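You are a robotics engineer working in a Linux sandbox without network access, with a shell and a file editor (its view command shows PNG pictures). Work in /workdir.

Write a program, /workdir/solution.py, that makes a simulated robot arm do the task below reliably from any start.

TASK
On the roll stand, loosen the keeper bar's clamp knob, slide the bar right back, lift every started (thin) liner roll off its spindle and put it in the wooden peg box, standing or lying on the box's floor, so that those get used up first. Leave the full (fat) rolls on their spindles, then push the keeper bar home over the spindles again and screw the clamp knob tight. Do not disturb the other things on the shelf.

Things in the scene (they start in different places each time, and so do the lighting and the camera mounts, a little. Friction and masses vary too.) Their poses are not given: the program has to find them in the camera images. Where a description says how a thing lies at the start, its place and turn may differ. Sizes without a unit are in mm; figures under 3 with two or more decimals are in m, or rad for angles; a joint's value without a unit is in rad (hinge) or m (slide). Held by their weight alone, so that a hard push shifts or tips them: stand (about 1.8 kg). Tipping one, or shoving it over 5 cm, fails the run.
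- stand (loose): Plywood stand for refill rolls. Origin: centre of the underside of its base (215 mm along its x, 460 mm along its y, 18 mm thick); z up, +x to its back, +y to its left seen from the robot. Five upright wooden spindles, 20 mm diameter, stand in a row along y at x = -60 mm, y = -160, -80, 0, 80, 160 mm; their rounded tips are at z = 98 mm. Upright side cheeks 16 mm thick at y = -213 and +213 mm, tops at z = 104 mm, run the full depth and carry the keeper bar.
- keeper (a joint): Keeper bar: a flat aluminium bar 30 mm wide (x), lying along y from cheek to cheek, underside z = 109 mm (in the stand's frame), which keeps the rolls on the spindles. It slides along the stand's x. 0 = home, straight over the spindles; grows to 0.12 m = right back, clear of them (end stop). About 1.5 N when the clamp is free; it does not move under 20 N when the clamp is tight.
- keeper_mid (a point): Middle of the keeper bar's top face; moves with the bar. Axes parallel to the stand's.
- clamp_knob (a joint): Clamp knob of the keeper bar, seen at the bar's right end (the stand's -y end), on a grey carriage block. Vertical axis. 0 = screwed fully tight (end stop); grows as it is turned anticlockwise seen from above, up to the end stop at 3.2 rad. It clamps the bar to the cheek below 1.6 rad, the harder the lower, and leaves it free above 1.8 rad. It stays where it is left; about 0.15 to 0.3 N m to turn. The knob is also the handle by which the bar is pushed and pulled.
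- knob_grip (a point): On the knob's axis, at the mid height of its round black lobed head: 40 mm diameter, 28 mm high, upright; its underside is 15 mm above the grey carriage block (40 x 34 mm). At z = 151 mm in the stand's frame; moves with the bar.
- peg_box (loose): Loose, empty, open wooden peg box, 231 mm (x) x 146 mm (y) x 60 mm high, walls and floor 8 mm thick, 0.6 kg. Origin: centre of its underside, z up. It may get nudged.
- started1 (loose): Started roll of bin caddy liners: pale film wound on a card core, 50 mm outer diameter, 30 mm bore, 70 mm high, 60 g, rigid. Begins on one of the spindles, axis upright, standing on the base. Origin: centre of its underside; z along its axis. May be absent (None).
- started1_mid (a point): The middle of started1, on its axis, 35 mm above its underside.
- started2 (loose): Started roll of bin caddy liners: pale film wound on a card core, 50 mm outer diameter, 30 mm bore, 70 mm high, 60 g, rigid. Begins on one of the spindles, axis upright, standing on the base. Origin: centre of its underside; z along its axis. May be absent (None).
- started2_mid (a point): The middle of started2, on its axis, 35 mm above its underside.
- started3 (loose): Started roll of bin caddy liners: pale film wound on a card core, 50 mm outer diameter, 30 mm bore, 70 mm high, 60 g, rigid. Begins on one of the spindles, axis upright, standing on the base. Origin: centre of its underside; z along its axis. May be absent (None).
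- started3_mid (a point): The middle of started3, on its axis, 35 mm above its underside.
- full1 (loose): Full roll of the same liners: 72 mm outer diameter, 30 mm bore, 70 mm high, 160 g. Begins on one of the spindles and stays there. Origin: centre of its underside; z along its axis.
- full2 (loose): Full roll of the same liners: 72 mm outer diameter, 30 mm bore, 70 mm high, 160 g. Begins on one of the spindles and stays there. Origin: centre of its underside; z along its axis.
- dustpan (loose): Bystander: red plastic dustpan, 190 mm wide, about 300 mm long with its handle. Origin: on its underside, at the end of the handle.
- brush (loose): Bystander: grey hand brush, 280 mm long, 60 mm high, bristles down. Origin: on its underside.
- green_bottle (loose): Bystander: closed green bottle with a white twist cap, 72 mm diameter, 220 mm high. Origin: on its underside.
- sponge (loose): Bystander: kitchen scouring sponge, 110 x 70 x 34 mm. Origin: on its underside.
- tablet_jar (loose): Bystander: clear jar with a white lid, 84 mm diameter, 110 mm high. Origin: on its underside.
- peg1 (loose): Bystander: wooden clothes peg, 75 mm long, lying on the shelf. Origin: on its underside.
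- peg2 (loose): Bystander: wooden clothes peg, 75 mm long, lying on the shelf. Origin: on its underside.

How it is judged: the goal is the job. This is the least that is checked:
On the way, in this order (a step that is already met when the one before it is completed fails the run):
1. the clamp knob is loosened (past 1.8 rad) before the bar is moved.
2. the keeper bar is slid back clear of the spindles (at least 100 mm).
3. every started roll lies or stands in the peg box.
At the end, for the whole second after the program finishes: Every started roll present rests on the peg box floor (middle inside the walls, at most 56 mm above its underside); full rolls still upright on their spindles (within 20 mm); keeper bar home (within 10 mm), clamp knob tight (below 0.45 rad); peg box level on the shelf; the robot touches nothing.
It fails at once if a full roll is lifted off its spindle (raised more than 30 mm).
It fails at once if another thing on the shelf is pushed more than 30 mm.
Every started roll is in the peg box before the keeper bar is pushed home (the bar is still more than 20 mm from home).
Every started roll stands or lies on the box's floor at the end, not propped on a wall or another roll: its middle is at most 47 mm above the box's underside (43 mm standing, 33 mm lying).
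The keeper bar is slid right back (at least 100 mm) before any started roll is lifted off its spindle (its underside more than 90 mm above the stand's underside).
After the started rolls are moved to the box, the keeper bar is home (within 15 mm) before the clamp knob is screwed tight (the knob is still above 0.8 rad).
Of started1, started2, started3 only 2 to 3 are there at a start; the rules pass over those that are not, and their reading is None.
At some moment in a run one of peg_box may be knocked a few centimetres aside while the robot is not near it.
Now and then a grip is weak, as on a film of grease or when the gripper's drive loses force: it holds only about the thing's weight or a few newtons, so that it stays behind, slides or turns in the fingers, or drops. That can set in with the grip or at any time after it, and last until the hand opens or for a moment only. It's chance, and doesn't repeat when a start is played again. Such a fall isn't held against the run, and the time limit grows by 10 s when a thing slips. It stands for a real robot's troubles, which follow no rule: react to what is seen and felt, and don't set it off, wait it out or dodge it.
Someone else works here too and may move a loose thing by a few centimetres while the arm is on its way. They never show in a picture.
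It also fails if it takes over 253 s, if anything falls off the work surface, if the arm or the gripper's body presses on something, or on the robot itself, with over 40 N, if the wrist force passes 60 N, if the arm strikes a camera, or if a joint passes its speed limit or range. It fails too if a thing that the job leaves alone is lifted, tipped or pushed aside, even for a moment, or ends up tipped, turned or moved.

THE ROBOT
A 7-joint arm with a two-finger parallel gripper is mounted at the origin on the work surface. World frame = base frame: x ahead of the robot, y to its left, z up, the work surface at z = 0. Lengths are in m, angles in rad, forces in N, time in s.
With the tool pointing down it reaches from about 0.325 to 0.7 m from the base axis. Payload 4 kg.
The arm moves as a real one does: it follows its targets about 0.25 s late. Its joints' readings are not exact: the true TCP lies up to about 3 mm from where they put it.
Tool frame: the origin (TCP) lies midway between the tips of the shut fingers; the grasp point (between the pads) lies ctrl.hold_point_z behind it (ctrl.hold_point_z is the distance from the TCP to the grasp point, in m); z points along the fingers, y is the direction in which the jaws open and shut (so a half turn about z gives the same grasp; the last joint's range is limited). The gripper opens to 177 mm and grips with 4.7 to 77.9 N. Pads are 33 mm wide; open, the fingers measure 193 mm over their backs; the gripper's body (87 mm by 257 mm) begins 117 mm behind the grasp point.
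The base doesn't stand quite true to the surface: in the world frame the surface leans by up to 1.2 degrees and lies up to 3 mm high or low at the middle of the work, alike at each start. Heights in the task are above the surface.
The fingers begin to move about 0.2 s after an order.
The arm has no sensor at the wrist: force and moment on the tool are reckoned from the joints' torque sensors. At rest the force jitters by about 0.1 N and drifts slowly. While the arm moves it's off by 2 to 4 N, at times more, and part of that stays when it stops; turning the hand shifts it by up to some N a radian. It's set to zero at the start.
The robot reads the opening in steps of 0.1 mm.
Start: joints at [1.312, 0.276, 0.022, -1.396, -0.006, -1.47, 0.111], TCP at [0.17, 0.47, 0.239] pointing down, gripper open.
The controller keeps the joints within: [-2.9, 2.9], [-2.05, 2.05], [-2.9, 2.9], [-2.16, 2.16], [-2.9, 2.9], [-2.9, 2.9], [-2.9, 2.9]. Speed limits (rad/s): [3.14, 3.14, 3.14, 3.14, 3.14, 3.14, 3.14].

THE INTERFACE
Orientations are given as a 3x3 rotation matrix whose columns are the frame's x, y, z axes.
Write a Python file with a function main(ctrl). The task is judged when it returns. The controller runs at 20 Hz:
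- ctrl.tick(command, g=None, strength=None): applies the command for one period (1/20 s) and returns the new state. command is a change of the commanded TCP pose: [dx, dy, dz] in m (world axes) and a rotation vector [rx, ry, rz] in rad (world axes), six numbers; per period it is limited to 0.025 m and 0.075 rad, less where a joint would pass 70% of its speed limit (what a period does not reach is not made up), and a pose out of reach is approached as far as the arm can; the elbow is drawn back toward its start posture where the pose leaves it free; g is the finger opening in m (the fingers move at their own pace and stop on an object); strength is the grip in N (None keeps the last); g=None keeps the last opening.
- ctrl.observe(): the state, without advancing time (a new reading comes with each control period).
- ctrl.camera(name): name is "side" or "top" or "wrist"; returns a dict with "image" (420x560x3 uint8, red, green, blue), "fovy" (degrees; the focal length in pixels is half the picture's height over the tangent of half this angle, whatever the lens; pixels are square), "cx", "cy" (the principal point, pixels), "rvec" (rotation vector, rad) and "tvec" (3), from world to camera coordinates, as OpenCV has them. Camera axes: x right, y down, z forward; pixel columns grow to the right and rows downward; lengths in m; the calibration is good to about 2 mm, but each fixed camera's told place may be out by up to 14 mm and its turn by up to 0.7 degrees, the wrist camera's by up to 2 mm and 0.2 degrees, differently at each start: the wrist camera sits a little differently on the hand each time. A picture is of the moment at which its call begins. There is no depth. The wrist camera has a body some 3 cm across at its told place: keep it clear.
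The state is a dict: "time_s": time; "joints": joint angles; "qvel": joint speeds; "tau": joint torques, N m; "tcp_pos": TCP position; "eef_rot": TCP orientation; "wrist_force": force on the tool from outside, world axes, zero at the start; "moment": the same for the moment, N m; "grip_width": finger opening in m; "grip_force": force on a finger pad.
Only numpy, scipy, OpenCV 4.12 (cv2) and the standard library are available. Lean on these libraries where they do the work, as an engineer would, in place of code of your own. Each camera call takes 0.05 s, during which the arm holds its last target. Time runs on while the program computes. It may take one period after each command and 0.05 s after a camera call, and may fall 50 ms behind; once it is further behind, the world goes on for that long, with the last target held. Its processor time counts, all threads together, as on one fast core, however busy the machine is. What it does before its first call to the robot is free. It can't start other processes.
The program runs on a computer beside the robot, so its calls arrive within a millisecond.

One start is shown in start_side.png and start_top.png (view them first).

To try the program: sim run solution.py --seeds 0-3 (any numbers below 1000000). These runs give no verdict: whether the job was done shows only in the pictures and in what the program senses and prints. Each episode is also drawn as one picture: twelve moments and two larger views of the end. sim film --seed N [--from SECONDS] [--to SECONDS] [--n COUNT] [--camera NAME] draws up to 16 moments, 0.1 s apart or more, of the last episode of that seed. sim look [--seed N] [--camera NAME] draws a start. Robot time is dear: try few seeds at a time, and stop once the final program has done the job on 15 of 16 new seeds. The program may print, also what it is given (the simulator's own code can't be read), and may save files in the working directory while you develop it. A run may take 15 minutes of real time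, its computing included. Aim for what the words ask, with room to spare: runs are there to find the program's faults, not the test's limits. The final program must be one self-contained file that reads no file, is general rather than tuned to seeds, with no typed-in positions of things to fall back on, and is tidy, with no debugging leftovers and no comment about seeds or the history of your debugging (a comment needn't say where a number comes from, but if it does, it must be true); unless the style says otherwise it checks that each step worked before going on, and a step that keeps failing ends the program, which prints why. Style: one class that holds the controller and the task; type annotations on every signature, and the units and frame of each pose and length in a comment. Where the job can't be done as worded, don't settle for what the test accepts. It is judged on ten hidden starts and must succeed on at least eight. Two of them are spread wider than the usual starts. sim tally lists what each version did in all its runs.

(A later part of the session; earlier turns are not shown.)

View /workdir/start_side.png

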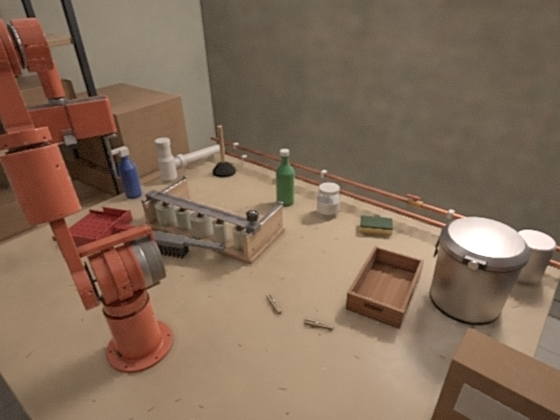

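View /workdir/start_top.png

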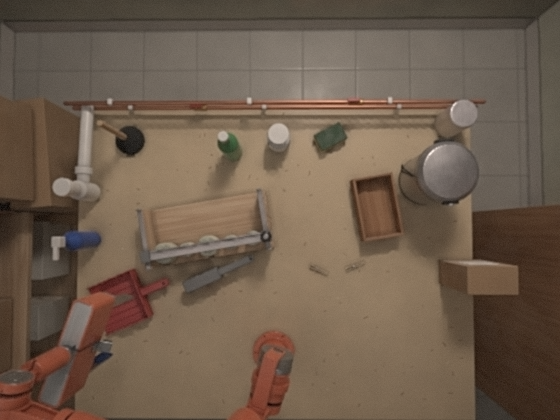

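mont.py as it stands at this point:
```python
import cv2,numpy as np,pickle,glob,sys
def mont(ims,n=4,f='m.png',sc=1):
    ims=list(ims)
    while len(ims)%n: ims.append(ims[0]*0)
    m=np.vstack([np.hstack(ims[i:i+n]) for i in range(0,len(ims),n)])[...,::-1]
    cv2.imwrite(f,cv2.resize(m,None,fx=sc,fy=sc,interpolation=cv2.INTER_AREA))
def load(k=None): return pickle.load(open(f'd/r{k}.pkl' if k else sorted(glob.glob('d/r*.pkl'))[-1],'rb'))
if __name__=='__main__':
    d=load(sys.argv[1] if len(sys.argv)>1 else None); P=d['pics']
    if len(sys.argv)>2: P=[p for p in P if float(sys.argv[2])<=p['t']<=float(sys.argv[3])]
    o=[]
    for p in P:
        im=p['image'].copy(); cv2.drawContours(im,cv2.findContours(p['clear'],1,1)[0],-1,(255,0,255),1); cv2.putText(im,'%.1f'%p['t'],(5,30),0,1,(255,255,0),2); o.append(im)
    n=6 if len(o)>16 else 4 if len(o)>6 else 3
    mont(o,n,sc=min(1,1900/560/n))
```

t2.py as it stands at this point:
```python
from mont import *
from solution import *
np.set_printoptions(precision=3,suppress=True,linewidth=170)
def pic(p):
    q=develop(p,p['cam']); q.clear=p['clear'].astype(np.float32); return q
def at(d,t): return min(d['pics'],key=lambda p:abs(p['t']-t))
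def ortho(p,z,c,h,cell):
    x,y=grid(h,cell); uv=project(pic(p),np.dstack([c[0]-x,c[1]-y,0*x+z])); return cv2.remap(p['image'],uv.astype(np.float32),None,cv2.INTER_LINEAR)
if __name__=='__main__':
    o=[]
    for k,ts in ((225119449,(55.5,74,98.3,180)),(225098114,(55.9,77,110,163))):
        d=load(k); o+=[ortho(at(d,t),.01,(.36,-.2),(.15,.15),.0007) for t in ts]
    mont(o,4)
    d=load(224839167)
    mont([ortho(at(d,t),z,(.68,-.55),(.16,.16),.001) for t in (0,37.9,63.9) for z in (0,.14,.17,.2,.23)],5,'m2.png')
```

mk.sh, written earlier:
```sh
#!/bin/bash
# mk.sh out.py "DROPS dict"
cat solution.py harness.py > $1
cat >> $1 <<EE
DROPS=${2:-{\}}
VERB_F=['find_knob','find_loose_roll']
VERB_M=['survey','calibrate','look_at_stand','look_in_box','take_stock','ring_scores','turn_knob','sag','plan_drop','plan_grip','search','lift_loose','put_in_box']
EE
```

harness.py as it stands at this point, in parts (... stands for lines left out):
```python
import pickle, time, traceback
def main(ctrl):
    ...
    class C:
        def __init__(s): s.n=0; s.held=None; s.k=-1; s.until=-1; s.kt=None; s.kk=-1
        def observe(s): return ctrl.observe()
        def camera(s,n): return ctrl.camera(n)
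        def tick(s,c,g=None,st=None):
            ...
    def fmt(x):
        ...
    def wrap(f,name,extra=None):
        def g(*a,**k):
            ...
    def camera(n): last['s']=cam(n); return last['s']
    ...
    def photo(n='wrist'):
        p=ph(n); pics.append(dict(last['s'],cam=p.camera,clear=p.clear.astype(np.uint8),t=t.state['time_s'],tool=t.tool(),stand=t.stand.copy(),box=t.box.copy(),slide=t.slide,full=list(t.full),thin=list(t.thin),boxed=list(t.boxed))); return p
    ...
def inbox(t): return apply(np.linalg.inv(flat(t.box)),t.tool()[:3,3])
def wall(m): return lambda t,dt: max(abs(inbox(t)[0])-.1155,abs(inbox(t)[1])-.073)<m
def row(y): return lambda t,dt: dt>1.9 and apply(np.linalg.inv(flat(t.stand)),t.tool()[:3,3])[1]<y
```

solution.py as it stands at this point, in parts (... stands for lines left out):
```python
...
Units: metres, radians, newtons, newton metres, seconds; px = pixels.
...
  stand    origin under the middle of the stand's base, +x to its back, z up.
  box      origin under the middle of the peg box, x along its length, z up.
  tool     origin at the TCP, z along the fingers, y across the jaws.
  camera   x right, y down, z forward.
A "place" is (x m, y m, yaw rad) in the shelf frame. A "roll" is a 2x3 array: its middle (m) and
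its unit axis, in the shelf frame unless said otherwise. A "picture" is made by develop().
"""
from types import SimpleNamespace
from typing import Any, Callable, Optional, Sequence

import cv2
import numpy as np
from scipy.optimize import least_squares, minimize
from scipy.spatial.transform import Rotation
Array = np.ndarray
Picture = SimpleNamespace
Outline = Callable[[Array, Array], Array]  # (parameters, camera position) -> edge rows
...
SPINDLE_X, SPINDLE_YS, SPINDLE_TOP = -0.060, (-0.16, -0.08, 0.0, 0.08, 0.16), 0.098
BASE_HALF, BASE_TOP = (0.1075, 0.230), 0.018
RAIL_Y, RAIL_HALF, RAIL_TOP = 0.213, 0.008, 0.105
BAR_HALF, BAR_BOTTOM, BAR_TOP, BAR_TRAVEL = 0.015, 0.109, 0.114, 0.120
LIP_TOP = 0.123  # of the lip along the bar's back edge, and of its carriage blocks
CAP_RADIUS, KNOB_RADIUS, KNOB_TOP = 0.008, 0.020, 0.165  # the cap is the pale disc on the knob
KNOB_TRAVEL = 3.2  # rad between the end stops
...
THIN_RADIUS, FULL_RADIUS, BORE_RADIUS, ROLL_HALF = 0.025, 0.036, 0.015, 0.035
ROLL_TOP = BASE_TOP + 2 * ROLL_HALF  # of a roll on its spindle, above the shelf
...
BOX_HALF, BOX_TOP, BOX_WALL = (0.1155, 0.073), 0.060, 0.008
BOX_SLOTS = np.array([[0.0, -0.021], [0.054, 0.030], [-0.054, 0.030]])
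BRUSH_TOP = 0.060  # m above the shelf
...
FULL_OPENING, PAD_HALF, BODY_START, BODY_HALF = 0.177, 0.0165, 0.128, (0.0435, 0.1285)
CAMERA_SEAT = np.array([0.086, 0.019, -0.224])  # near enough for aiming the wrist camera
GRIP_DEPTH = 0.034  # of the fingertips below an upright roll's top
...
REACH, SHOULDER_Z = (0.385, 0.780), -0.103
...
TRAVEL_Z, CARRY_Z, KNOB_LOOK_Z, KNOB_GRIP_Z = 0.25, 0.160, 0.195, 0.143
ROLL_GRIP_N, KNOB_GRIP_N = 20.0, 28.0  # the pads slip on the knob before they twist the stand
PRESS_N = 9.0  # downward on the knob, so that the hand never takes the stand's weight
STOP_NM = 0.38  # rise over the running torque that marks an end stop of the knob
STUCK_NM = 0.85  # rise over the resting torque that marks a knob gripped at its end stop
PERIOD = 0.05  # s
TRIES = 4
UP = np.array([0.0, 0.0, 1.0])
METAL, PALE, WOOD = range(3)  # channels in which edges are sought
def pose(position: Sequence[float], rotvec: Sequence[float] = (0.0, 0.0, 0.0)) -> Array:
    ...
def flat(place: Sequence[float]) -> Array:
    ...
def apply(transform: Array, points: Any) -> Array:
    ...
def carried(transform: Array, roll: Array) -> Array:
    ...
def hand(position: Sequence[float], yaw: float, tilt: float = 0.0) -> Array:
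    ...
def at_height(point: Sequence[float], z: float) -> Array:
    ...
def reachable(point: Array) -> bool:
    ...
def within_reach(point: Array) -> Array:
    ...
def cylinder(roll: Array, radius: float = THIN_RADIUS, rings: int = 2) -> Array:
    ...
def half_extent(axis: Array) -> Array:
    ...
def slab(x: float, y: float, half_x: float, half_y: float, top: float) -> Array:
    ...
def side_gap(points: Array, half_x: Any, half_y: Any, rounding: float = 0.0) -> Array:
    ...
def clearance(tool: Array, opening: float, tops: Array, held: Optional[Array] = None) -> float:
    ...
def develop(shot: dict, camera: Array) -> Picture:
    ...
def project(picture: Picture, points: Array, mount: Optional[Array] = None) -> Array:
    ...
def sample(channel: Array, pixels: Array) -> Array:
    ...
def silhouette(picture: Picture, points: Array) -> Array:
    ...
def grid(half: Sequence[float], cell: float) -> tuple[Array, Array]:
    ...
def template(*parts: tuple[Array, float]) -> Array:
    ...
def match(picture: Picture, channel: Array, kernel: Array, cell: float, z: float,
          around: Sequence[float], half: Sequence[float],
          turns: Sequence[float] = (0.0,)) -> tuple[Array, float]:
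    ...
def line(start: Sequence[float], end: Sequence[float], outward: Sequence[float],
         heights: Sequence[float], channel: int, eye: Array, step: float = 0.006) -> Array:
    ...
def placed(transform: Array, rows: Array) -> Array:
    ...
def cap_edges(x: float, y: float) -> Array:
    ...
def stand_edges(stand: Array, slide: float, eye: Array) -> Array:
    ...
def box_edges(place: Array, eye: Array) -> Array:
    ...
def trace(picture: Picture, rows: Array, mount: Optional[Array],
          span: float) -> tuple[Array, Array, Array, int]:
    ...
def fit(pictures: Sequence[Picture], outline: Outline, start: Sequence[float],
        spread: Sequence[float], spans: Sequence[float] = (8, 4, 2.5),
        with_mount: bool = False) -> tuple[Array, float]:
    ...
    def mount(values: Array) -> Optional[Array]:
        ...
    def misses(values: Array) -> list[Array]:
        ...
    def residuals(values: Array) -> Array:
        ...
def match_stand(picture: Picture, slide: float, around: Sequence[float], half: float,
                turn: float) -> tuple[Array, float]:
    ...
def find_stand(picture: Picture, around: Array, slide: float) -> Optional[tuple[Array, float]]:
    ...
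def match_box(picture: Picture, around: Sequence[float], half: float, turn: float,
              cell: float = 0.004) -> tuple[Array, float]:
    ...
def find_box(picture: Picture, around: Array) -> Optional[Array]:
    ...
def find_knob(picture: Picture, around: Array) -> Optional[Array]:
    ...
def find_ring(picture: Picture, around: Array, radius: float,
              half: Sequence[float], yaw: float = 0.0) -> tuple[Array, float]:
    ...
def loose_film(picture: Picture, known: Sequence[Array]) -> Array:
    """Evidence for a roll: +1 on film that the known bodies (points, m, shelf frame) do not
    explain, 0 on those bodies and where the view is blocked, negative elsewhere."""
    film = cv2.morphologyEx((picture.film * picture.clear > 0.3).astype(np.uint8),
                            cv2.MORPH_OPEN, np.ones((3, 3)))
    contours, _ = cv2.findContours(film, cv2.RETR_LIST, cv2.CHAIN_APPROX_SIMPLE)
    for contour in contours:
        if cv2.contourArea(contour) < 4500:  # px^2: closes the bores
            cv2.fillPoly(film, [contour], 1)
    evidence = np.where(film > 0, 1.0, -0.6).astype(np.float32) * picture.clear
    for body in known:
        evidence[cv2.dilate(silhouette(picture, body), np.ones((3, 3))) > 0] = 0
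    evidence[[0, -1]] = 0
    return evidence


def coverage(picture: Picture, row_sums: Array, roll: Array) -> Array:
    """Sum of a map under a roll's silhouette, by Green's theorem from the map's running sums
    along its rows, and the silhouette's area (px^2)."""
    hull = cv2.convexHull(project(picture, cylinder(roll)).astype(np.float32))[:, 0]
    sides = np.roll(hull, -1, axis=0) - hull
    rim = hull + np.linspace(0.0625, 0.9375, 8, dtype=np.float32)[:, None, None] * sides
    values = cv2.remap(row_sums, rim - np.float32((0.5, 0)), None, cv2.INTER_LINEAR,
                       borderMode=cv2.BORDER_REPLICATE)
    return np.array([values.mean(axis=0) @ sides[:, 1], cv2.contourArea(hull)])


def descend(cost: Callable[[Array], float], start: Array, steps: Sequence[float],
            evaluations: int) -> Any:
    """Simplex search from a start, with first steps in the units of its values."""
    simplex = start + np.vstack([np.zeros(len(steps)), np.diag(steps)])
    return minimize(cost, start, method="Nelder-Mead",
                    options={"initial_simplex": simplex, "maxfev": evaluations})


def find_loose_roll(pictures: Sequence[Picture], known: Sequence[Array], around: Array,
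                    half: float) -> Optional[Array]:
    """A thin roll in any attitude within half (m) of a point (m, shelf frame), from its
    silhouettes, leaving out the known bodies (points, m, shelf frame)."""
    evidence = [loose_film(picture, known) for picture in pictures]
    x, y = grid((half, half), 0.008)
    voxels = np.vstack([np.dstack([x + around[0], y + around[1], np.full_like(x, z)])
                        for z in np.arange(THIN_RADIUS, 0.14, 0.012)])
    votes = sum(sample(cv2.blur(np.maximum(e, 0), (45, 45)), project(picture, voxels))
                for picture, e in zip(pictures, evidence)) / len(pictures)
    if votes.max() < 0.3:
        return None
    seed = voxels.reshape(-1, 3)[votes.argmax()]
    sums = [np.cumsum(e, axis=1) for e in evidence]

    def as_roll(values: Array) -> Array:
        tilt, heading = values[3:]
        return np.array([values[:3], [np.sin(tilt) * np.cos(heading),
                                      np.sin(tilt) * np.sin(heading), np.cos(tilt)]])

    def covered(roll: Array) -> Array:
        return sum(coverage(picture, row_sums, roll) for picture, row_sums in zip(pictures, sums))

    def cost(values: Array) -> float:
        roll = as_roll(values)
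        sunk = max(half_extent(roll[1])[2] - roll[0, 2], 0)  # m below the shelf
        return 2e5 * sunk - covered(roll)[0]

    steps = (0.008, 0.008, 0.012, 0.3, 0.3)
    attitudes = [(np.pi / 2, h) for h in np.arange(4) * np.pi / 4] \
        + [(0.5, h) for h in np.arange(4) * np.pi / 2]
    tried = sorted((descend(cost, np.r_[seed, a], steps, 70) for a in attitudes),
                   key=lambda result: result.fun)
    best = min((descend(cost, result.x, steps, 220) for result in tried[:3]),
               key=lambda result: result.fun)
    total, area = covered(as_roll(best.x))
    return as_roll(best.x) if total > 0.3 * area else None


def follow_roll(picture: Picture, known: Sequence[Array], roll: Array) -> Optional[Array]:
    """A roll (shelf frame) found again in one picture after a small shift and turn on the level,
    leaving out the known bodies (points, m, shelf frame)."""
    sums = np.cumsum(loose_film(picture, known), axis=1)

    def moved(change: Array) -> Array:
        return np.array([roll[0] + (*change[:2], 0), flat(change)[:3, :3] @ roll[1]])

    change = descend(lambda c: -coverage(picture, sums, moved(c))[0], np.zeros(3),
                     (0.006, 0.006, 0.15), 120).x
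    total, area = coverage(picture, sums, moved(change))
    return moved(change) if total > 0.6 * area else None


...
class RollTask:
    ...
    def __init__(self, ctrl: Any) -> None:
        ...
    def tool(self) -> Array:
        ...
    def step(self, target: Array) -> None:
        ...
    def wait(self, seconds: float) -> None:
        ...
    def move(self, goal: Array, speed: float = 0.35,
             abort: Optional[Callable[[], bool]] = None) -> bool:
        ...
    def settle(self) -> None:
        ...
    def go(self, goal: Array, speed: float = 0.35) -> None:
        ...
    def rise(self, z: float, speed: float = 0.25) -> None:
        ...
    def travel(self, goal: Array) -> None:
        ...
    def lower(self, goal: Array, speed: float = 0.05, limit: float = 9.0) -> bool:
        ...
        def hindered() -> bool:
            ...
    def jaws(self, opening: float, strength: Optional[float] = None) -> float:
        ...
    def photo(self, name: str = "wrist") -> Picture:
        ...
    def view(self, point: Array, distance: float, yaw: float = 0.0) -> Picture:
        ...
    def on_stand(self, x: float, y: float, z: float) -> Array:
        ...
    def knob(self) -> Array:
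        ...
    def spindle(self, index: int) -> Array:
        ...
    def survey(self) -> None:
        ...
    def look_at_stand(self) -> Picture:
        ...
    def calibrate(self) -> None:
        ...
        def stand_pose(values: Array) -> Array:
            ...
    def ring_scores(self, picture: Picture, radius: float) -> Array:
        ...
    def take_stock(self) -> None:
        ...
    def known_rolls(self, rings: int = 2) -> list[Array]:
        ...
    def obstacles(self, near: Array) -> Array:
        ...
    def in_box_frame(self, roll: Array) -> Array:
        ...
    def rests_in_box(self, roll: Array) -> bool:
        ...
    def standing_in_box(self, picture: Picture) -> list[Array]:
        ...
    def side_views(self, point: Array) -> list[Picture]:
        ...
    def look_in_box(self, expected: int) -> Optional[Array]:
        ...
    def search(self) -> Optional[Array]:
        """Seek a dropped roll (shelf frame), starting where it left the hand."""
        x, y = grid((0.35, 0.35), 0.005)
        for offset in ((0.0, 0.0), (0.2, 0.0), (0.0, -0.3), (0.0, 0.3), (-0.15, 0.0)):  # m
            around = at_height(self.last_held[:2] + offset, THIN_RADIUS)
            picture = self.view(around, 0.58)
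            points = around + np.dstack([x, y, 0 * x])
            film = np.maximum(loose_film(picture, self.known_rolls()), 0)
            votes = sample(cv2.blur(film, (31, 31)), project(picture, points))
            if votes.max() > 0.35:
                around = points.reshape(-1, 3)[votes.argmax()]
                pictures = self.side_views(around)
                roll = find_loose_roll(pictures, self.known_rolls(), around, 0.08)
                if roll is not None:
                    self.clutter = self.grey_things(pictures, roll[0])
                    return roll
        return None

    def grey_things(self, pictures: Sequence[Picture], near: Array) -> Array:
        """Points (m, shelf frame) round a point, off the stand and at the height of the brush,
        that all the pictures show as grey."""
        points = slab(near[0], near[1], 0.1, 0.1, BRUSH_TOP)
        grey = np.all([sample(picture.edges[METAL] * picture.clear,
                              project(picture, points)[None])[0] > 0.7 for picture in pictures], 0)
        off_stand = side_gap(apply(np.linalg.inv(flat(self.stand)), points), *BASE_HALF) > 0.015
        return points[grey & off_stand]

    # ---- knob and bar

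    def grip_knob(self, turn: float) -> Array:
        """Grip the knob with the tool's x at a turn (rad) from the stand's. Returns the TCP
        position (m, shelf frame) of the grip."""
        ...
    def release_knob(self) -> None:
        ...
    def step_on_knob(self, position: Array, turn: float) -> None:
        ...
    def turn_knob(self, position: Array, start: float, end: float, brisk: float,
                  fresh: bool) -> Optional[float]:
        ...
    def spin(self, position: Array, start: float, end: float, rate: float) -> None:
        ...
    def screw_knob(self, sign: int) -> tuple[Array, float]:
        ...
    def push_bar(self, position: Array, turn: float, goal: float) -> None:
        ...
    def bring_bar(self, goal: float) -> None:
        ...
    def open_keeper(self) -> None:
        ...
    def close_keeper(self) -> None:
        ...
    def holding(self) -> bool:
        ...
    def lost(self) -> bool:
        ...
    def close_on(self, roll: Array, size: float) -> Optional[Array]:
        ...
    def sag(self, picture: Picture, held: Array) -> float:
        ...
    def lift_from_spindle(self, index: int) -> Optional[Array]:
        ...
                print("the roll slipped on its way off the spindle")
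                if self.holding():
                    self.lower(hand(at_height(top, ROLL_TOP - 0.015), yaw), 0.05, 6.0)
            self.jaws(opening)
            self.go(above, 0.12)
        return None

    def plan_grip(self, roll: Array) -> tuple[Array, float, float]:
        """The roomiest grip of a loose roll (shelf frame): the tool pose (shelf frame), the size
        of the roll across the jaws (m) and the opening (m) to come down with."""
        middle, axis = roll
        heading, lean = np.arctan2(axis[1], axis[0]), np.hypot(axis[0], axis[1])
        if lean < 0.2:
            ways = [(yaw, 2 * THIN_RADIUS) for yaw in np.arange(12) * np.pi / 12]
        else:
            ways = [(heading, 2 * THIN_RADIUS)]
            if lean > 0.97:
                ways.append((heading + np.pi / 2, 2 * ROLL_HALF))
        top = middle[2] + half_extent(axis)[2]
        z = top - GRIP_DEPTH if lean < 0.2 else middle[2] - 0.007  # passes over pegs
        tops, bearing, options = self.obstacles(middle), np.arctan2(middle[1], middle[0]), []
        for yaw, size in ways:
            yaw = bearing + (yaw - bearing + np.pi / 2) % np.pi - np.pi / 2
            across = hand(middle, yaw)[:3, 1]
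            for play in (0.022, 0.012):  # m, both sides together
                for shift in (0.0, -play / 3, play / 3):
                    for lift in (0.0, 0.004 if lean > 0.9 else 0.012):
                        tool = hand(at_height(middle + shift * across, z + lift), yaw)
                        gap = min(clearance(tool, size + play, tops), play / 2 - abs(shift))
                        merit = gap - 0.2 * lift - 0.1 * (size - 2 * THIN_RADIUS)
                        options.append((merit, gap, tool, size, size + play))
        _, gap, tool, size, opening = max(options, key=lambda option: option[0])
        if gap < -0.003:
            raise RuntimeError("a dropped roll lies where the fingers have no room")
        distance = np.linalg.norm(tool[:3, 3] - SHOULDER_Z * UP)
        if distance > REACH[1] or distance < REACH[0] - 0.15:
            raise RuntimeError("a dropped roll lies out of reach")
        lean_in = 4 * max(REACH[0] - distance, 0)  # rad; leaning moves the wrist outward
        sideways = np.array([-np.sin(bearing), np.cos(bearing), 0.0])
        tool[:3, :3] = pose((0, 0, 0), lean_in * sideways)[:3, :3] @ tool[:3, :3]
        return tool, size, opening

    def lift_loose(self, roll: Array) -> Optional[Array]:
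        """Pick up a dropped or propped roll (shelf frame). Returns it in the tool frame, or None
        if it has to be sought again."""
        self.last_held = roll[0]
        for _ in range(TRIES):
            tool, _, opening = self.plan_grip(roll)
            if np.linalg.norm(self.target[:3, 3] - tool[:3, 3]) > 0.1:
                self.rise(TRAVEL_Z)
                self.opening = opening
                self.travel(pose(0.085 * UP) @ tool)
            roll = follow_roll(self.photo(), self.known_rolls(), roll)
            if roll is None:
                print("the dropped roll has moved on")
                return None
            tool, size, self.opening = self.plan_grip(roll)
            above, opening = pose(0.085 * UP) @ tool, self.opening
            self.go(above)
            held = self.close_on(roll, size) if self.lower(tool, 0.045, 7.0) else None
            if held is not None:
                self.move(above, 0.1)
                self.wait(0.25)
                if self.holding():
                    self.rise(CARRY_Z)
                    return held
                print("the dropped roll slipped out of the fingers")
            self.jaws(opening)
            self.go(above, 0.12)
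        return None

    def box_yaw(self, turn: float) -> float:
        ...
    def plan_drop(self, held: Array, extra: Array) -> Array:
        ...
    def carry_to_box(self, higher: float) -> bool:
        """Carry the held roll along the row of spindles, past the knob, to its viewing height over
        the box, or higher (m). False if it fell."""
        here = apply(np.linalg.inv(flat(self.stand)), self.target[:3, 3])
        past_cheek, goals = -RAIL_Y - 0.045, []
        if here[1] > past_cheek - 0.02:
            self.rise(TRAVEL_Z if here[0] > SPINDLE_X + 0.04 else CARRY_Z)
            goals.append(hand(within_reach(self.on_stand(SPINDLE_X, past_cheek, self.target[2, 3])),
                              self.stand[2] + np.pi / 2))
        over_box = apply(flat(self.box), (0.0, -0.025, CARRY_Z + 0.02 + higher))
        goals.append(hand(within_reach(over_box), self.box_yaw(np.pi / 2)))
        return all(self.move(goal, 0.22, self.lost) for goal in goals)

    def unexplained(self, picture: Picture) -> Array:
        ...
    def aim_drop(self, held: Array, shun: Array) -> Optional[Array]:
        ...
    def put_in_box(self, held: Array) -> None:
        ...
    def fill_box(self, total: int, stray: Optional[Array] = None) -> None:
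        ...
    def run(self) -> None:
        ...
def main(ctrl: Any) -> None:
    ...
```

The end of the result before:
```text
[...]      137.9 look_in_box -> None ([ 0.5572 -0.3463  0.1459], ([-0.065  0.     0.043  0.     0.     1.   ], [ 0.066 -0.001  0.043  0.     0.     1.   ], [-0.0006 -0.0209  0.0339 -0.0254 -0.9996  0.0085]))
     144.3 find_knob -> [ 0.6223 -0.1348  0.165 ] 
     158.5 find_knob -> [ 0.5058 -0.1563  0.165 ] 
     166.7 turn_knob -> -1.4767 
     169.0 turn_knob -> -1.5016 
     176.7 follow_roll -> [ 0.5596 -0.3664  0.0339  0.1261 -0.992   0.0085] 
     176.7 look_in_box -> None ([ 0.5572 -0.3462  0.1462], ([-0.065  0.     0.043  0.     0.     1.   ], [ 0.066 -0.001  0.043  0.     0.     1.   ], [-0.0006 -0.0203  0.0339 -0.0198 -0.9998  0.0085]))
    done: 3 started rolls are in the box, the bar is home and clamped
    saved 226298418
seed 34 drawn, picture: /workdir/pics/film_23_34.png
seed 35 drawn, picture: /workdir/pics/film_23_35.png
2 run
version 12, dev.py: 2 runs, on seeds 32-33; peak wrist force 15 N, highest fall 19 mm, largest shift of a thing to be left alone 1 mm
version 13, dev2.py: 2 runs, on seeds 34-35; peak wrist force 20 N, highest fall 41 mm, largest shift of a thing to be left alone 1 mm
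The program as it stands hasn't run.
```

```bash
cd /workdir; python3 mont.py 226183370 75 100; sim film --seed 33 --from 80.7 --to 92.7 --n 7 --camera wrist
```

View /workdir/m.png

View /workdir/pics/part_5_33.png

```text
picture: /workdir/pics/part_5_33.png
```

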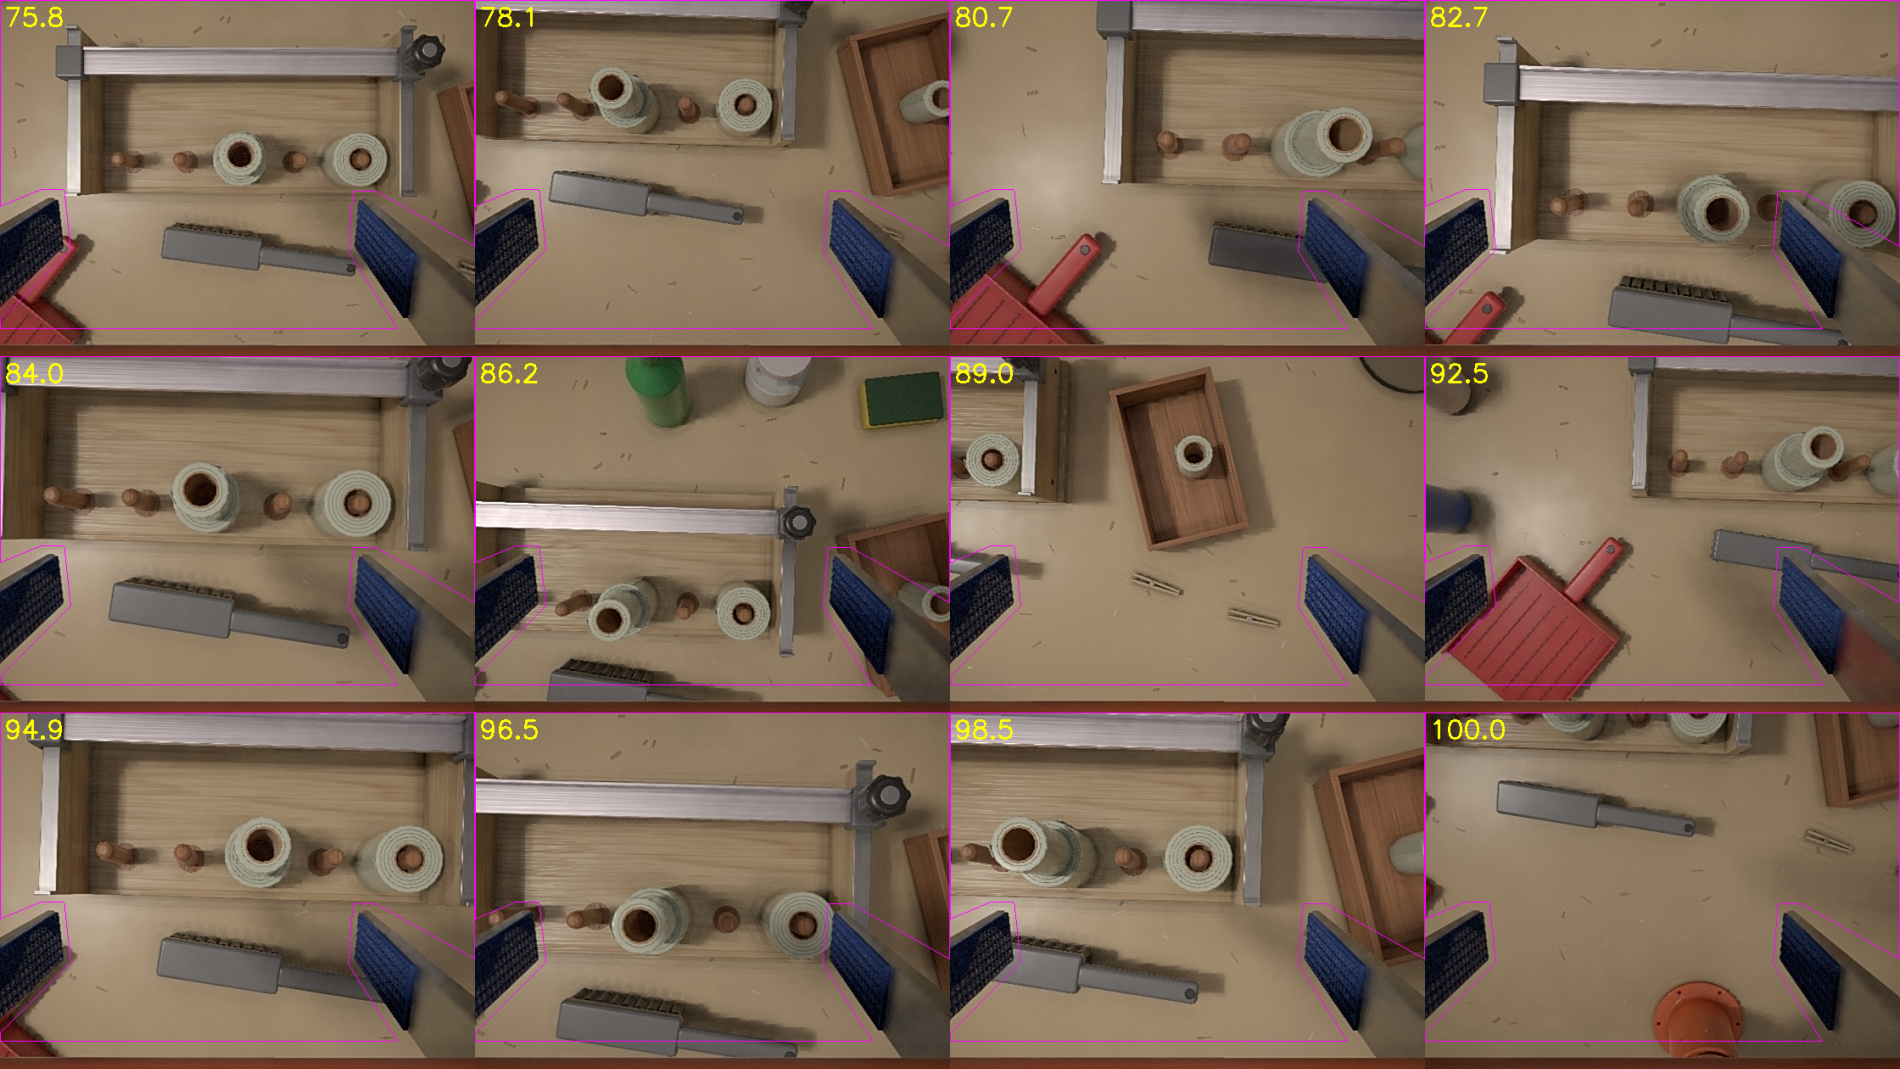

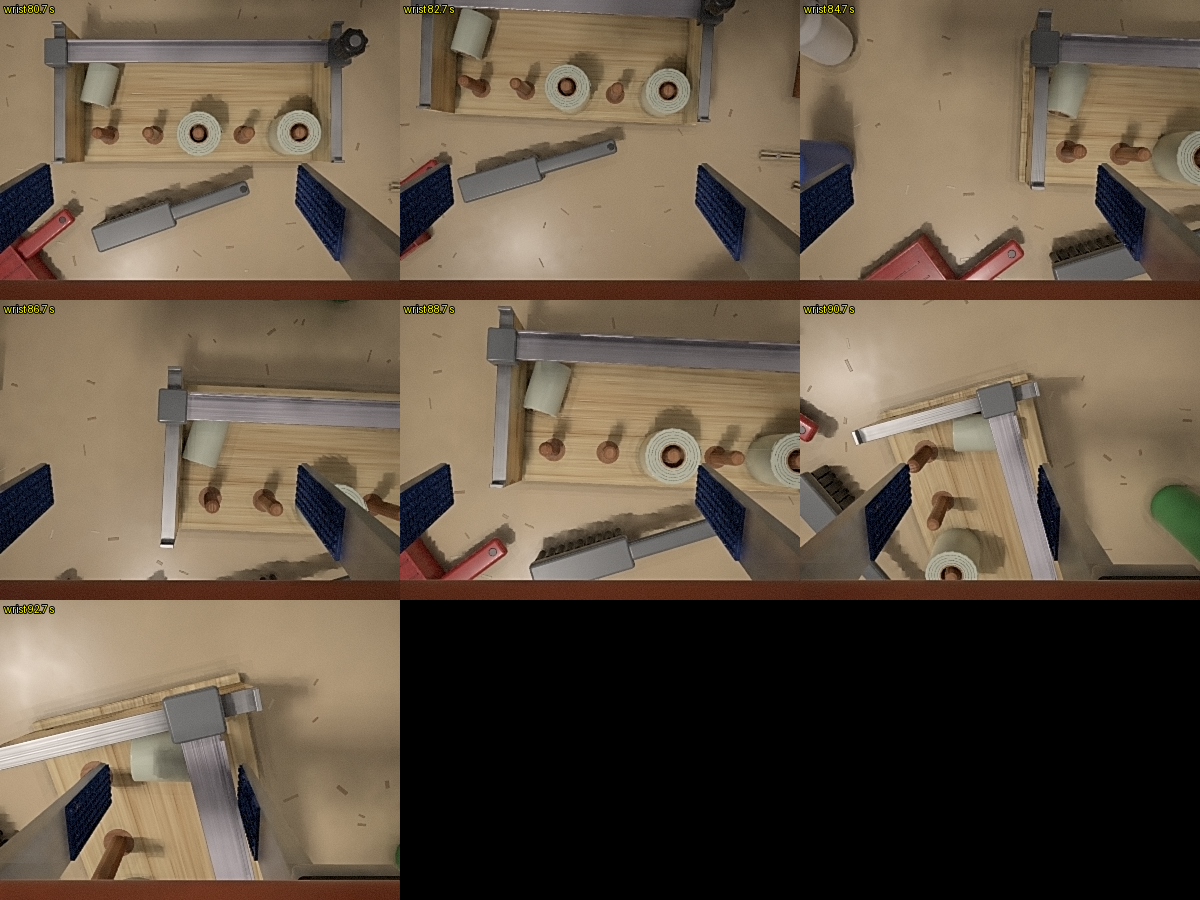

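```bash
cd /workdir; python3 - <<'E'
from t2 import *
d=load(226183370)
for p in d['pics']:
    if p['t']>30 and p['tool'][2,3]>.24:
        q=pic(p); o=[]
        for i in (0,2):
            top=apply(flat(p['stand']),(-.06,SPINDLE_YS[i],.088))
            o+=[find_ring(q,top,.036,(.007,.007))[1],find_ring(q,top+.07*UP,.025,(.007,.007))[1]]
        print(round(p['t'],1),np.array(o))
E
```

```text
35.0 [ 0.913 -0.103  0.987  0.613]
36.4 [ 0.913 -0.099  0.985  0.615]
36.9 [ 0.914 -0.102  0.987  0.608]
56.9 [0.482 0.    0.    0.   ]
59.9 [ 0.914 -0.103  0.987  0.618]
72.8 [0.477 0.    0.    0.   ]
75.8 [ 0.914 -0.111  0.962  0.718]
78.1 [0.97  0.414 0.506 0.852]
80.7 [0.    0.    0.112 0.821]
82.7 [0.579 0.129 0.81  0.785]
84.0 [ 0.927 -0.069  0.865  0.771]
86.2 [0.97  0.297 0.341 0.801]
89.0 [0.974 0.112 0.    0.   ]
92.5 [0.15  0.    0.022 0.82 ]
94.9 [0.907 0.102 0.867 0.78 ]
96.5 [ 0.788 -0.008  0.773  0.782]
98.5 [0.989 0.65  0.496 0.879]
100.0 [0.415 0.078 0.351 0.073]
```

```bash
cd /workdir; python3 - <<'E'
s=open('solution.py').read()
def rep(a,b):
    global s
    assert s.count(a)==1,a
    s=s.replace(a,b)
def sub(a,b,new):
    global s
    i=s.index(a); j=s.index(b,i); s=s[:i]+new+s[j:]
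rep("explain, 0 on those bodies and where the view is blocked, negative elsewhere.","explain; 0 on those bodies, on the hand and on metal, which may hide it; else negative.")
rep("    evidence = np.where(film > 0, 1.0, -0.6).astype(np.float32) * picture.clear\n","    evidence = np.where(film > 0, 1.0, -0.6 * (picture.edges[METAL] < 0.75))\n    evidence = evidence.astype(np.float32) * picture.clear\n")
sub("def coverage(","def descend(",'''def coverage(picture: Picture, row_sums: Array, roll: Array) -> float:
    """Sum of a map under a roll's silhouette, by Green's theorem from its running row sums."""
    hull = cv2.convexHull(project(picture, cylinder(roll)).astype(np.float32))[:, 0]
    sides = np.roll(hull, -1, axis=0) - hull
    rim = hull + np.linspace(0.0625, 0.9375, 8, dtype=np.float32)[:, None, None] * sides
    values = cv2.remap(row_sums, rim - np.float32((0.5, 0)), None, cv2.INTER_LINEAR,
                       borderMode=cv2.BORDER_REPLICATE)
    return float(values.mean(axis=0) @ sides[:, 1])


def confirmed(pictures: Sequence[Picture], evidence: Sequence[Array], roll: Array,
              doubt: float) -> bool:
    """Whether a roll's silhouettes hold enough film, and at most doubt times as much else."""
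    under = np.concatenate([e[silhouette(picture, cylinder(roll)) > 0]
                            for picture, e in zip(pictures, evidence)])
    film = np.sum(under > 0)
    return bool(film > 0.3 * under.size and np.sum(under < 0) < doubt * film)


''')
sub("    def covered(roll","    def cost(values","")
rep("        return 2e5 * sunk - covered(roll)[0]","        return 2e5 * sunk - sum(coverage(p, s, roll) for p, s in zip(pictures, sums))")
rep('''    total, area = covered(as_roll(best.x))
    return as_roll(best.x) if total > 0.3 * area else None''','''    return as_roll(best.x) if confirmed(pictures, evidence, as_roll(best.x), 0.7) else None''')
rep("    sums = np.cumsum(loose_film(picture, known), axis=1)\n",'''    if abs(roll[1, 2]) > 0.98:
        found, score = find_ring(picture, roll[0] + ROLL_HALF * UP, THIN_RADIUS, (0.02, 0.02))
        if score > 0.55:
            return found
    evidence = loose_film(picture, known)
    sums = np.cumsum(evidence, axis=1)
''')
rep("moved(c))[0], np.zeros(3)","moved(c)), np.zeros(3)")
rep('''    total, area = coverage(picture, sums, moved(change))
    return moved(change) if total > 0.6 * area else None''','''    return moved(change) if confirmed([picture], [evidence], moved(change), 0.4) else None''')
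sub("            points = around + np.dstack([x, y, 0 * x])","    def grey_things(",'''            points = around + np.dstack([x, y, 0 * x])
            film = np.maximum(loose_film(picture, self.known_rolls()), 0)
            votes = sample(cv2.blur(film, (31, 31)), project(picture, points))
            roll = self.stacked([picture])
            if roll is None and votes.max() > 0.35:
                around = points.reshape(-1, 3)[votes.argmax()]
                pictures = self.side_views(around)
                self.clutter = self.grey_things(pictures, around)
                roll = self.stacked(pictures)
                if roll is None:
                    roll = find_loose_roll(pictures, self.known_rolls(), around, 0.08)
            if roll is not None:
                return roll
        return None

    def stacked(self, pictures: Sequence[Picture]) -> Optional[Array]:
        """A thin roll (shelf frame) that a slanting view shows standing on top of a full one."""
        for picture in pictures:
            for top in map(self.spindle, self.full):
                roll, score = find_ring(picture, top + 2 * ROLL_HALF * UP, THIN_RADIUS,
                                        (0.007, 0.007))
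                if score > max(0.6, find_ring(picture, top, FULL_RADIUS, (0.007, 0.007))[1] + 0.15):
                    return roll
        return None

''')
rep("slab(near[0], near[1], 0.1, 0.1, BRUSH_TOP)","slab(near[0], near[1], 0.12, 0.12, BRUSH_TOP)")
rep("self.on_stand(SPINDLE_X, past_cheek, self.target[2, 3])),\n                              self.stand[2] + np.pi / 2))","corner), self.stand[2] + np.pi / 2))")
rep("            goals.append(hand(within_reach(corner)","            corner = self.on_stand(SPINDLE_X - 0.018, past_cheek, self.target[2, 3])\n            goals.append(hand(within_reach(corner)")
sub("    def plan_grip(","        if gap < -0.003:",'''    def way_out(self, roll: Array) -> Array:
        """Level shift (m, shelf frame) that brings a roll (shelf frame) out from under the bar."""
        middle, axis = carried(np.linalg.inv(flat(self.stand)), roll)
        offset = middle[0] - SPINDLE_X - self.slide
        overlap = half_extent(axis)[0] + BAR_HALF + 0.006 - abs(offset)
        under = abs(middle[1]) < RAIL_Y and middle[2] < BAR_BOTTOM
        return np.sign(offset) * max(overlap, 0.0) * under * flat(self.stand)[:3, 0]

    def plan_grip(self, roll: Array) -> tuple[Array, float, float]:
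        """The roomiest grip of a loose roll (shelf frame): the tool pose (shelf frame), the size
        of the roll across the jaws (m) and the opening (m) to come down with."""
        middle, axis = roll
        heading, lean = np.arctan2(axis[1], axis[0]), np.hypot(axis[0], axis[1])
        z = middle[2] - 0.007  # low enough to hold a lying roll, high enough to pass over a peg
        if lean < 0.2:
            z = middle[2] + ROLL_HALF - GRIP_DEPTH
            ways = [(yaw, 2 * THIN_RADIUS, 0.0) for yaw in np.arange(12) * np.pi / 12]
        else:  # yaw (rad), size across the jaws (m), offset along the axis (m)
            ways = [(heading, 2 * THIN_RADIUS, along) for along in (0.0, -0.015, 0.015)]
            if lean > 0.97:
                ways.append((heading + np.pi / 2, 2 * ROLL_HALF, 0.0))
        tops, bearing, options = self.obstacles(middle), np.arctan2(middle[1], middle[0]), []
        path = [pose(share * self.way_out(roll)) for share in (0.0, 0.5, 1.0)]
        for (yaw, size, along), play, side, lift in product(
                ways, (0.022, 0.012), (0.0, -1 / 3, 1 / 3), (0.0, 0.004 if lean > 0.9 else 0.012)):
            tool = hand(at_height(middle, z + lift) + along * axis,
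                        bearing + (yaw - bearing + np.pi / 2) % np.pi - np.pi / 2)
            tool[:3, 3] += side * play * tool[:3, 1]
            gap = min((0.5 - abs(side)) * play,
                      *(clearance(shift @ tool, size + play, tops) for shift in path))
            merit = gap - 0.2 * lift - 0.3 * abs(along) - 0.1 * (size - 2 * THIN_RADIUS)
            options.append((merit, gap, tool, size, size + play))
        _, gap, tool, size, opening = max(options, key=lambda option: option[0])
''')
rep("from types import","from itertools import product\nfrom types import")
rep('''                self.move(above, 0.1)
''','''                drawn = pose(self.way_out(roll))
                self.move(drawn @ pose(0.003 * UP) @ tool, 0.05)
                above = drawn @ above
                self.move(above, 0.1)
''')
open('solution.py','w').write(s)
s=open('harness.py').read()
rep("pics.append(dict(last['s'],","len(pics)<48 and pics.append(dict(last['s'],")
open('harness.py','w').write(s)
E
python3 - <<'E'
from t2 import *
import time
class F:
    def observe(s): return dict(eef_rot=np.eye(3),tcp_pos=np.zeros(3))
for k,ts in ((226006518,(81,82.5,84.4)),(226298418,(58,59.5,61.4)),(225992991,(85.5,87,89))):
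    d=load(k); i=d['pics'].index(at(d,ts[-1])) if 0 else [j for j,p in enumerate(d['pics']) if p is at(d,ts[-1])][0]; P=d['pics'][i-2:i+1]; p=P[-1]
    T=RollTask(F()); T.stand,T.box,T.slide,T.full,T.thin,T.boxed=[p[x] for x in ('stand','box','slide','full','thin','boxed')]
    ar={226006518:(.425,.25,0),226298418:(.51,-.22,0),225992991:(.33,.38,0)}[k]; Q=[pic(p) for p in P]
    t=time.process_time(); r=find_loose_roll(Q,T.known_rolls(),np.array(ar),.08); T.clutter=T.grey_things(Q,r[0]); t1=time.process_time(); g=T.plan_grip(r); print(r.ravel(),T.stacked(Q),len(T.clutter),g[0][:3,3],g[1:],t1-t,time.process_time()-t1,follow_roll(pic(d['pics'][i+1]),T.known_rolls(),r).ravel())
for loc in ([[.03,.05,.043],[1,0,0]],[[.035,.05,.043],[0,1,0]],[[.01,-.1,.053],[0,0,1]]):
    r=carried(flat(T.stand),np.array(loc,float))
    try: g=T.plan_grip(r); print(apply(np.linalg.inv(flat(T.stand)),g[0][:3,3]),g[1:],T.way_out(r))
    except RuntimeError as e: print(e)
E
./mk.sh dev.py "{1:2.3}";  ./mk.sh dev2.py "{1:2.2,3:2.5}"; sim run dev.py --seeds 32-33 & sim run dev2.py --seeds 36-37 > o2.txt; wait; cat o2.txt; sim tally | tail -3
```

```text
[ 0.428  0.252  0.044 -0.897  0.305 -0.319] None 96 [0.428 0.252 0.037] (0.05, 0.07200000000000001) 0.499238587 0.03215128199999984 [ 0.43   0.251  0.044 -0.898  0.304 -0.319]
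[ 0.515 -0.225  0.026 -0.091  0.996  0.008] None 0 [ 0.515 -0.225  0.019] (0.05, 0.07200000000000001) 0.49715832000000004 0.05500483699999981 [ 0.515 -0.224  0.026 -0.125  0.992  0.008]
[0.329 0.38  0.032 0.935 0.346 0.073] None 101 [0.343 0.385 0.026] (0.05, 0.07200000000000001) 0.4748156950000002 0.031509883000000016 [0.328 0.38  0.032 0.939 0.335 0.073]
[0.03  0.05  0.036] (0.05, 0.07200000000000001) [-0.024  0.001 -0.   ]
a dropped roll lies where the fingers have no room
[ 0.01  -0.1    0.054] (0.05, 0.07200000000000001) [-0.  0. -0.]
seed 32: ran (145.07 s, 1.93 s of it while the program computed)
  peaks (forces smoothed over 0.04 s; joint_speed as a share of its limit): {'wrist_N': 18.41, 'joint_speed': 0.67}; upsets: ['peg_box knocked at 22.6 s']
  printed:
       0.0 survey -> None ([0.55  0.204 0.   ], [ 0.5125 -0.248   0.24  ])
      12.9 calibrate -> None ([ 0.5514  0.1782 -0.0254], [ 0.0027 -0.0126  0.9999 -0.0005], [-0.0004  0.0014  0.0015])
      15.0 find_knob -> [ 0.4861 -0.033   0.165 ] 
      24.3 turn_knob -> 1.5857 
      26.6 turn_knob -> 1.6135 
      36.8 take_stock -> None ((0, 2), (1, 3))
      37.3 take_stock -> None ((0, 2), (1, 3))
      44.4 sag -> 0.0040 
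      48.1 sag -> 0.0020 
      48.1 plan_drop -> [ 0.502  -0.2453  0.0462] 
      53.0 put_in_box -> None 
      57.2 look_in_box -> None ([ 0.4972 -0.2255  0.2465], ([-0.001 -0.02   0.043  0.     0.     1.   ]))
      60.2 take_stock -> None ((0, 2), (3))
      68.1 sag -> 0.0020 
    ** test drop at 68.6083 [0.49   0.2237 0.1589]
    the roll fell on its way into the box
      70.1 put_in_box -> None 
      73.1 look_in_box -> None ([ 0.4972 -0.2255  0.2469], ([-0.001 -0.02   0.043  0.     0.     1.   ]))
      76.1 take_stock -> None ((0, 2), ())
      83.8 find_loose_roll -> [0.4026 0.1437 0.0263 0.6302 0.7764 0.0035] 
      83.8 search -> [0.4026 0.1437 0.0263 0.6302 0.7764 0.0035] 
      83.8 plan_grip -> ([0.4001 0.1406 0.0193], 0.0700, 0.0820) 
      86.7 follow_roll -> [0.402  0.1433 0.0263 0.6231 0.7821 0.0035] 
      86.7 plan_grip -> ([0.3995 0.1401 0.0193], 0.0700, 0.0820) 
      91.8 lift_loose -> [-0.0002  0.     -0.0067  0.0002 -1.     -0.0019] 
      95.7 plan_drop -> [ 0.5609 -0.2087  0.0263] 
     101.4 put_in_box -> None 
     104.6 follow_roll -> [ 0.5608 -0.2086  0.0337 -0.257   0.9664  0.0014] 
     104.6 look_in_box -> None ([ 0.4972 -0.2254  0.2475], ([-0.001 -0.02   0.043  0.     0.     1.   ], [ 0.0658  0.0007  0.0337 -0.0124  0.9999  0.0014]))
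     111.0 find_knob -> [ 0.607  -0.0351  0.165 ] 
     125.4 find_knob -> [ 0.4873 -0.0334  0.165 ] 
     133.6 turn_knob -> -1.4878 
     135.9 turn_knob -> -1.5121 
     143.7 follow_roll -> [ 0.5603 -0.2085  0.0337 -0.259   0.9659  0.0014] 
     143.7 look_in_box -> None ([ 0.4971 -0.2253  0.2482], ([ 0.    -0.02   0.043  0.     0.     1.   ], [ 0.0654  0.0008  0.0337 -0.0137  0.9999  0.0014]))
    done: 2 started rolls are in the box, the bar is home and clamped
    saved 226619420
seed 33: ran (133.62 s, 1.17 s of it while the program computed)
  peaks (forces smoothed over 0.04 s; joint_speed as a share of its limit): {'wrist_N': 18.41, 'joint_speed': 0.69}; upsets: ['peg_box knocked at 10.2 s', 'peg_box was moved 18 mm at 48.3 s']
  printed:
       0.0 survey -> None ([ 0.4971  0.1759 -0.04  ], [ 0.4735 -0.3113 -0.16  ])
      12.8 calibrate -> None ([ 0.4988  0.1724 -0.0477], [ 0.0038 -0.0165  0.9999 -0.0013], [-0.0011  0.0029  0.0017])
      14.7 find_knob -> [ 0.4291 -0.0374  0.165 ] 
      23.7 turn_knob -> 1.4940 
      26.1 turn_knob -> 1.5212 
      36.2 take_stock -> None ((0, 2), (3, 4))
      37.7 take_stock -> None ((0, 2), (3, 4))
      45.4 sag -> 0.0020 
      50.1 sag -> 0.0020 
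      52.1 sag -> 0.0020 
      52.1 plan_drop -> [ 0.5382 -0.342   0.0461] 
      57.2 put_in_box -> None 
      61.1 look_in_box -> None ([ 0.5408 -0.321  -0.1299], ([-0.001 -0.02   0.043  0.     0.     1.   ]))
      64.4 take_stock -> None ((0, 2), (4))
    the roll slipped on its way off the spindle
      78.3 sag -> 0.0020 
      83.5 sag -> 0.0000 
      83.5 plan_drop -> [ 0.5985 -0.2983  0.0441] 
      88.7 put_in_box -> None 
      92.6 look_in_box -> None ([ 0.5409 -0.3209 -0.1299], ([0.053 0.03  0.043 0.    0.    1.   ], [-0.001 -0.02   0.043  0.     0.     1.   ]))
      98.6 find_knob -> [ 0.5501 -0.0421  0.165 ] 
     112.8 find_knob -> [ 0.43   -0.0381  0.165 ] 
     121.8 turn_knob -> -1.4901 
     124.2 turn_knob -> -1.5312 
     132.3 look_in_box -> None ([ 0.5408 -0.3208 -0.13  ], ([0.053 0.03  0.043 0.    0.    1.   ], [-0.001 -0.02   0.043  0.     0.     1.   ]))
    done: 2 started rolls are in the box, the bar is home and clamped
    saved 226622615
seed 32 drawn, picture: /workdir/pics/film_25_32.png
seed 33 drawn, picture: /workdir/pics/film_25_33.png
2 run
seed 36: ran (95.88 s, 1.48 s of it while the program computed)
  peaks (forces smoothed over 0.04 s; joint_speed as a share of its limit): {'wrist_N': 13.46, 'joint_speed': 0.6}; upsets: ['peg_box knocked at 53.0 s']
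  printed:
       0.0 survey -> None ([0.642 0.148 0.   ], [ 0.5717 -0.2299 -0.16  ])
      11.7 calibrate -> None ([0.6478 0.1485 0.0023], [ 0.0021 -0.018   0.9998 -0.0015], [-0.0017  0.0018  0.001 ])
      13.4 find_knob -> [ 0.5878 -0.0645  0.165 ] 
      22.8 turn_knob -> 1.6146 
      25.2 turn_knob -> 1.6406 
      34.6 take_stock -> None ((1, 4), (0, 2, 3))
      35.1 take_stock -> None ((1, 4), (0, 2, 3))
      43.0 sag -> 0.0020 
      46.2 sag -> 0.0020 
      46.2 plan_drop -> [ 0.5714 -0.2474  0.047 ] 
      51.2 put_in_box -> None 
      55.1 look_in_box -> None ([ 0.6825 -0.2635 -0.1384], ([-0.024 -0.017  0.043  0.     0.     1.   ]))
      58.0 take_stock -> None ((1, 4), (2, 3))
      65.9 sag -> 0.0020 
    ** test drop at 66.2917 [0.5866 0.1425 0.1592]
    the roll fell on its way into the box
      67.8 put_in_box -> None 
      70.8 look_in_box -> None ([ 0.6815 -0.2629 -0.1404], ([-0.023 -0.017  0.043  0.     0.     1.   ]))
      73.8 take_stock -> None ((1, 4), (3))
      81.6 find_loose_roll -> [ 0.4252 -0.1286  0.0315 -0.9372  0.3445 -0.055 ] 
      81.6 search -> [ 0.4252 -0.1286  0.0315 -0.9372  0.3445 -0.055 ] 
      81.6 plan_grip -> ([ 0.4252 -0.1286  0.0245], 0.0500, 0.0720) 
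      84.8 follow_roll -> [ 0.4258 -0.1287  0.0315 -0.9385  0.341  -0.055 ] 
      84.8 plan_grip -> ([ 0.4258 -0.1287  0.0245], 0.0500, 0.0720) 
      90.1 lift_loose -> [ 0.0003  0.     -0.0061 -0.9985 -0.0018  0.0552] 
    stopped: there is no room within reach on the box's floor
    saved 226566148
seed 37: ran (153.92 s, 2.33 s of it while the program computed)
  peaks (forces smoothed over 0.04 s; joint_speed as a share of its limit): {'wrist_N': 19.31, 'joint_speed': 0.63}
  printed:
       0.0 survey -> None ([0.6004 0.2268 0.12  ], [ 0.432  -0.3766 -0.08  ])
      11.6 calibrate -> None ([0.5935 0.2257 0.0959], [ 0.0001 -0.0157  0.9999 -0.0001], [-0.0004  0.001   0.0009])
      13.6 find_knob -> [0.5542 0.0082 0.165 ] 
      22.5 turn_knob -> 1.4780 
      24.9 turn_knob -> 1.5052 
      33.5 take_stock -> None ((1, 2), (3, 4))
      34.0 take_stock -> None ((1, 2), (3, 4))
      41.9 sag -> 0.0040 
      47.2 sag -> 0.0020 
      47.2 plan_drop -> [ 0.4188 -0.4006  0.0458] 
      52.1 put_in_box -> None 
      56.0 look_in_box -> None ([ 0.4203 -0.3795 -0.0763], ([ 0.    -0.02   0.043  0.     0.     1.   ]))
      59.6 take_stock -> None ((1, 2), (4))
      67.5 sag -> 0.0020 
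    ** test drop at 67.8833 [0.5146 0.371  0.155 ]
    the roll fell on its way into the box
      69.4 put_in_box -> None 
      72.7 look_in_box -> None ([ 0.4203 -0.3794 -0.0766], ([ 0.    -0.02   0.043  0.     0.     1.   ]))
      76.3 take_stock -> None ((1, 2), ())
      83.9 find_loose_roll -> [0.5301 0.3237 0.1022 0.1545 0.6982 0.699 ] 
      83.9 search -> [0.5301 0.3237 0.1022 0.1545 0.6982 0.699 ] 
      83.9 plan_grip -> ([0.5301 0.3237 0.0952], 0.0500, 0.0720) 
      87.5 follow_roll -> [0.5288 0.3234 0.1022 0.1826 0.6914 0.699 ] 
      87.5 plan_grip -> ([0.5288 0.3234 0.0952], 0.0500, 0.0720) 
      92.7 lift_loose -> [-0.      0.     -0.007   0.7153 -0.0004 -0.6989] 
      98.2 plan_drop -> [ 0.3671 -0.3537  0.0433] 
     104.2 put_in_box -> None 
     112.7 find_loose_roll -> [ 0.3868 -0.3476  0.0312  0.9962 -0.077   0.0399] 
     112.7 look_in_box -> None ([ 0.4202 -0.3795 -0.0767], ([ 0.    -0.02   0.043  0.     0.     1.   ], [-0.0357  0.0293  0.0312  0.9992 -0.0004  0.0399]))
     120.2 find_knob -> [0.6752 0.0205 0.165 ] 
     133.8 find_knob -> [0.556 0.007 0.165] 
     141.9 turn_knob -> -1.4924 
     144.3 turn_knob -> -1.5204 
     152.6 follow_roll -> [ 0.3873 -0.3475  0.0312  0.9973 -0.0619  0.0399] 
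     152.6 look_in_box -> None ([ 0.4203 -0.3793 -0.0756], ([-0.    -0.02   0.043  0.     0.     1.   ], [-0.0352  0.0293  0.0312  0.9991  0.0136  0.0399]))
    done: 2 started rolls are in the box, the bar is home and clamped
    saved 226641700
seed 36 drawn, picture: /workdir/pics/film_27_36.png
seed 37 drawn, picture: /workdir/pics/film_27_37.png
2 run
version 14, dev2.py: 2 runs, on seeds 36-37; peak wrist force 19 N, highest fall 19 mm, largest shift of a thing to be left alone 28 mm
version 15, dev.py: 2 runs, on seeds 32-33; peak wrist force 18 N, highest fall 29 mm, largest shift of a thing to be left alone 15 mm
The program as it stands hasn't run.
```

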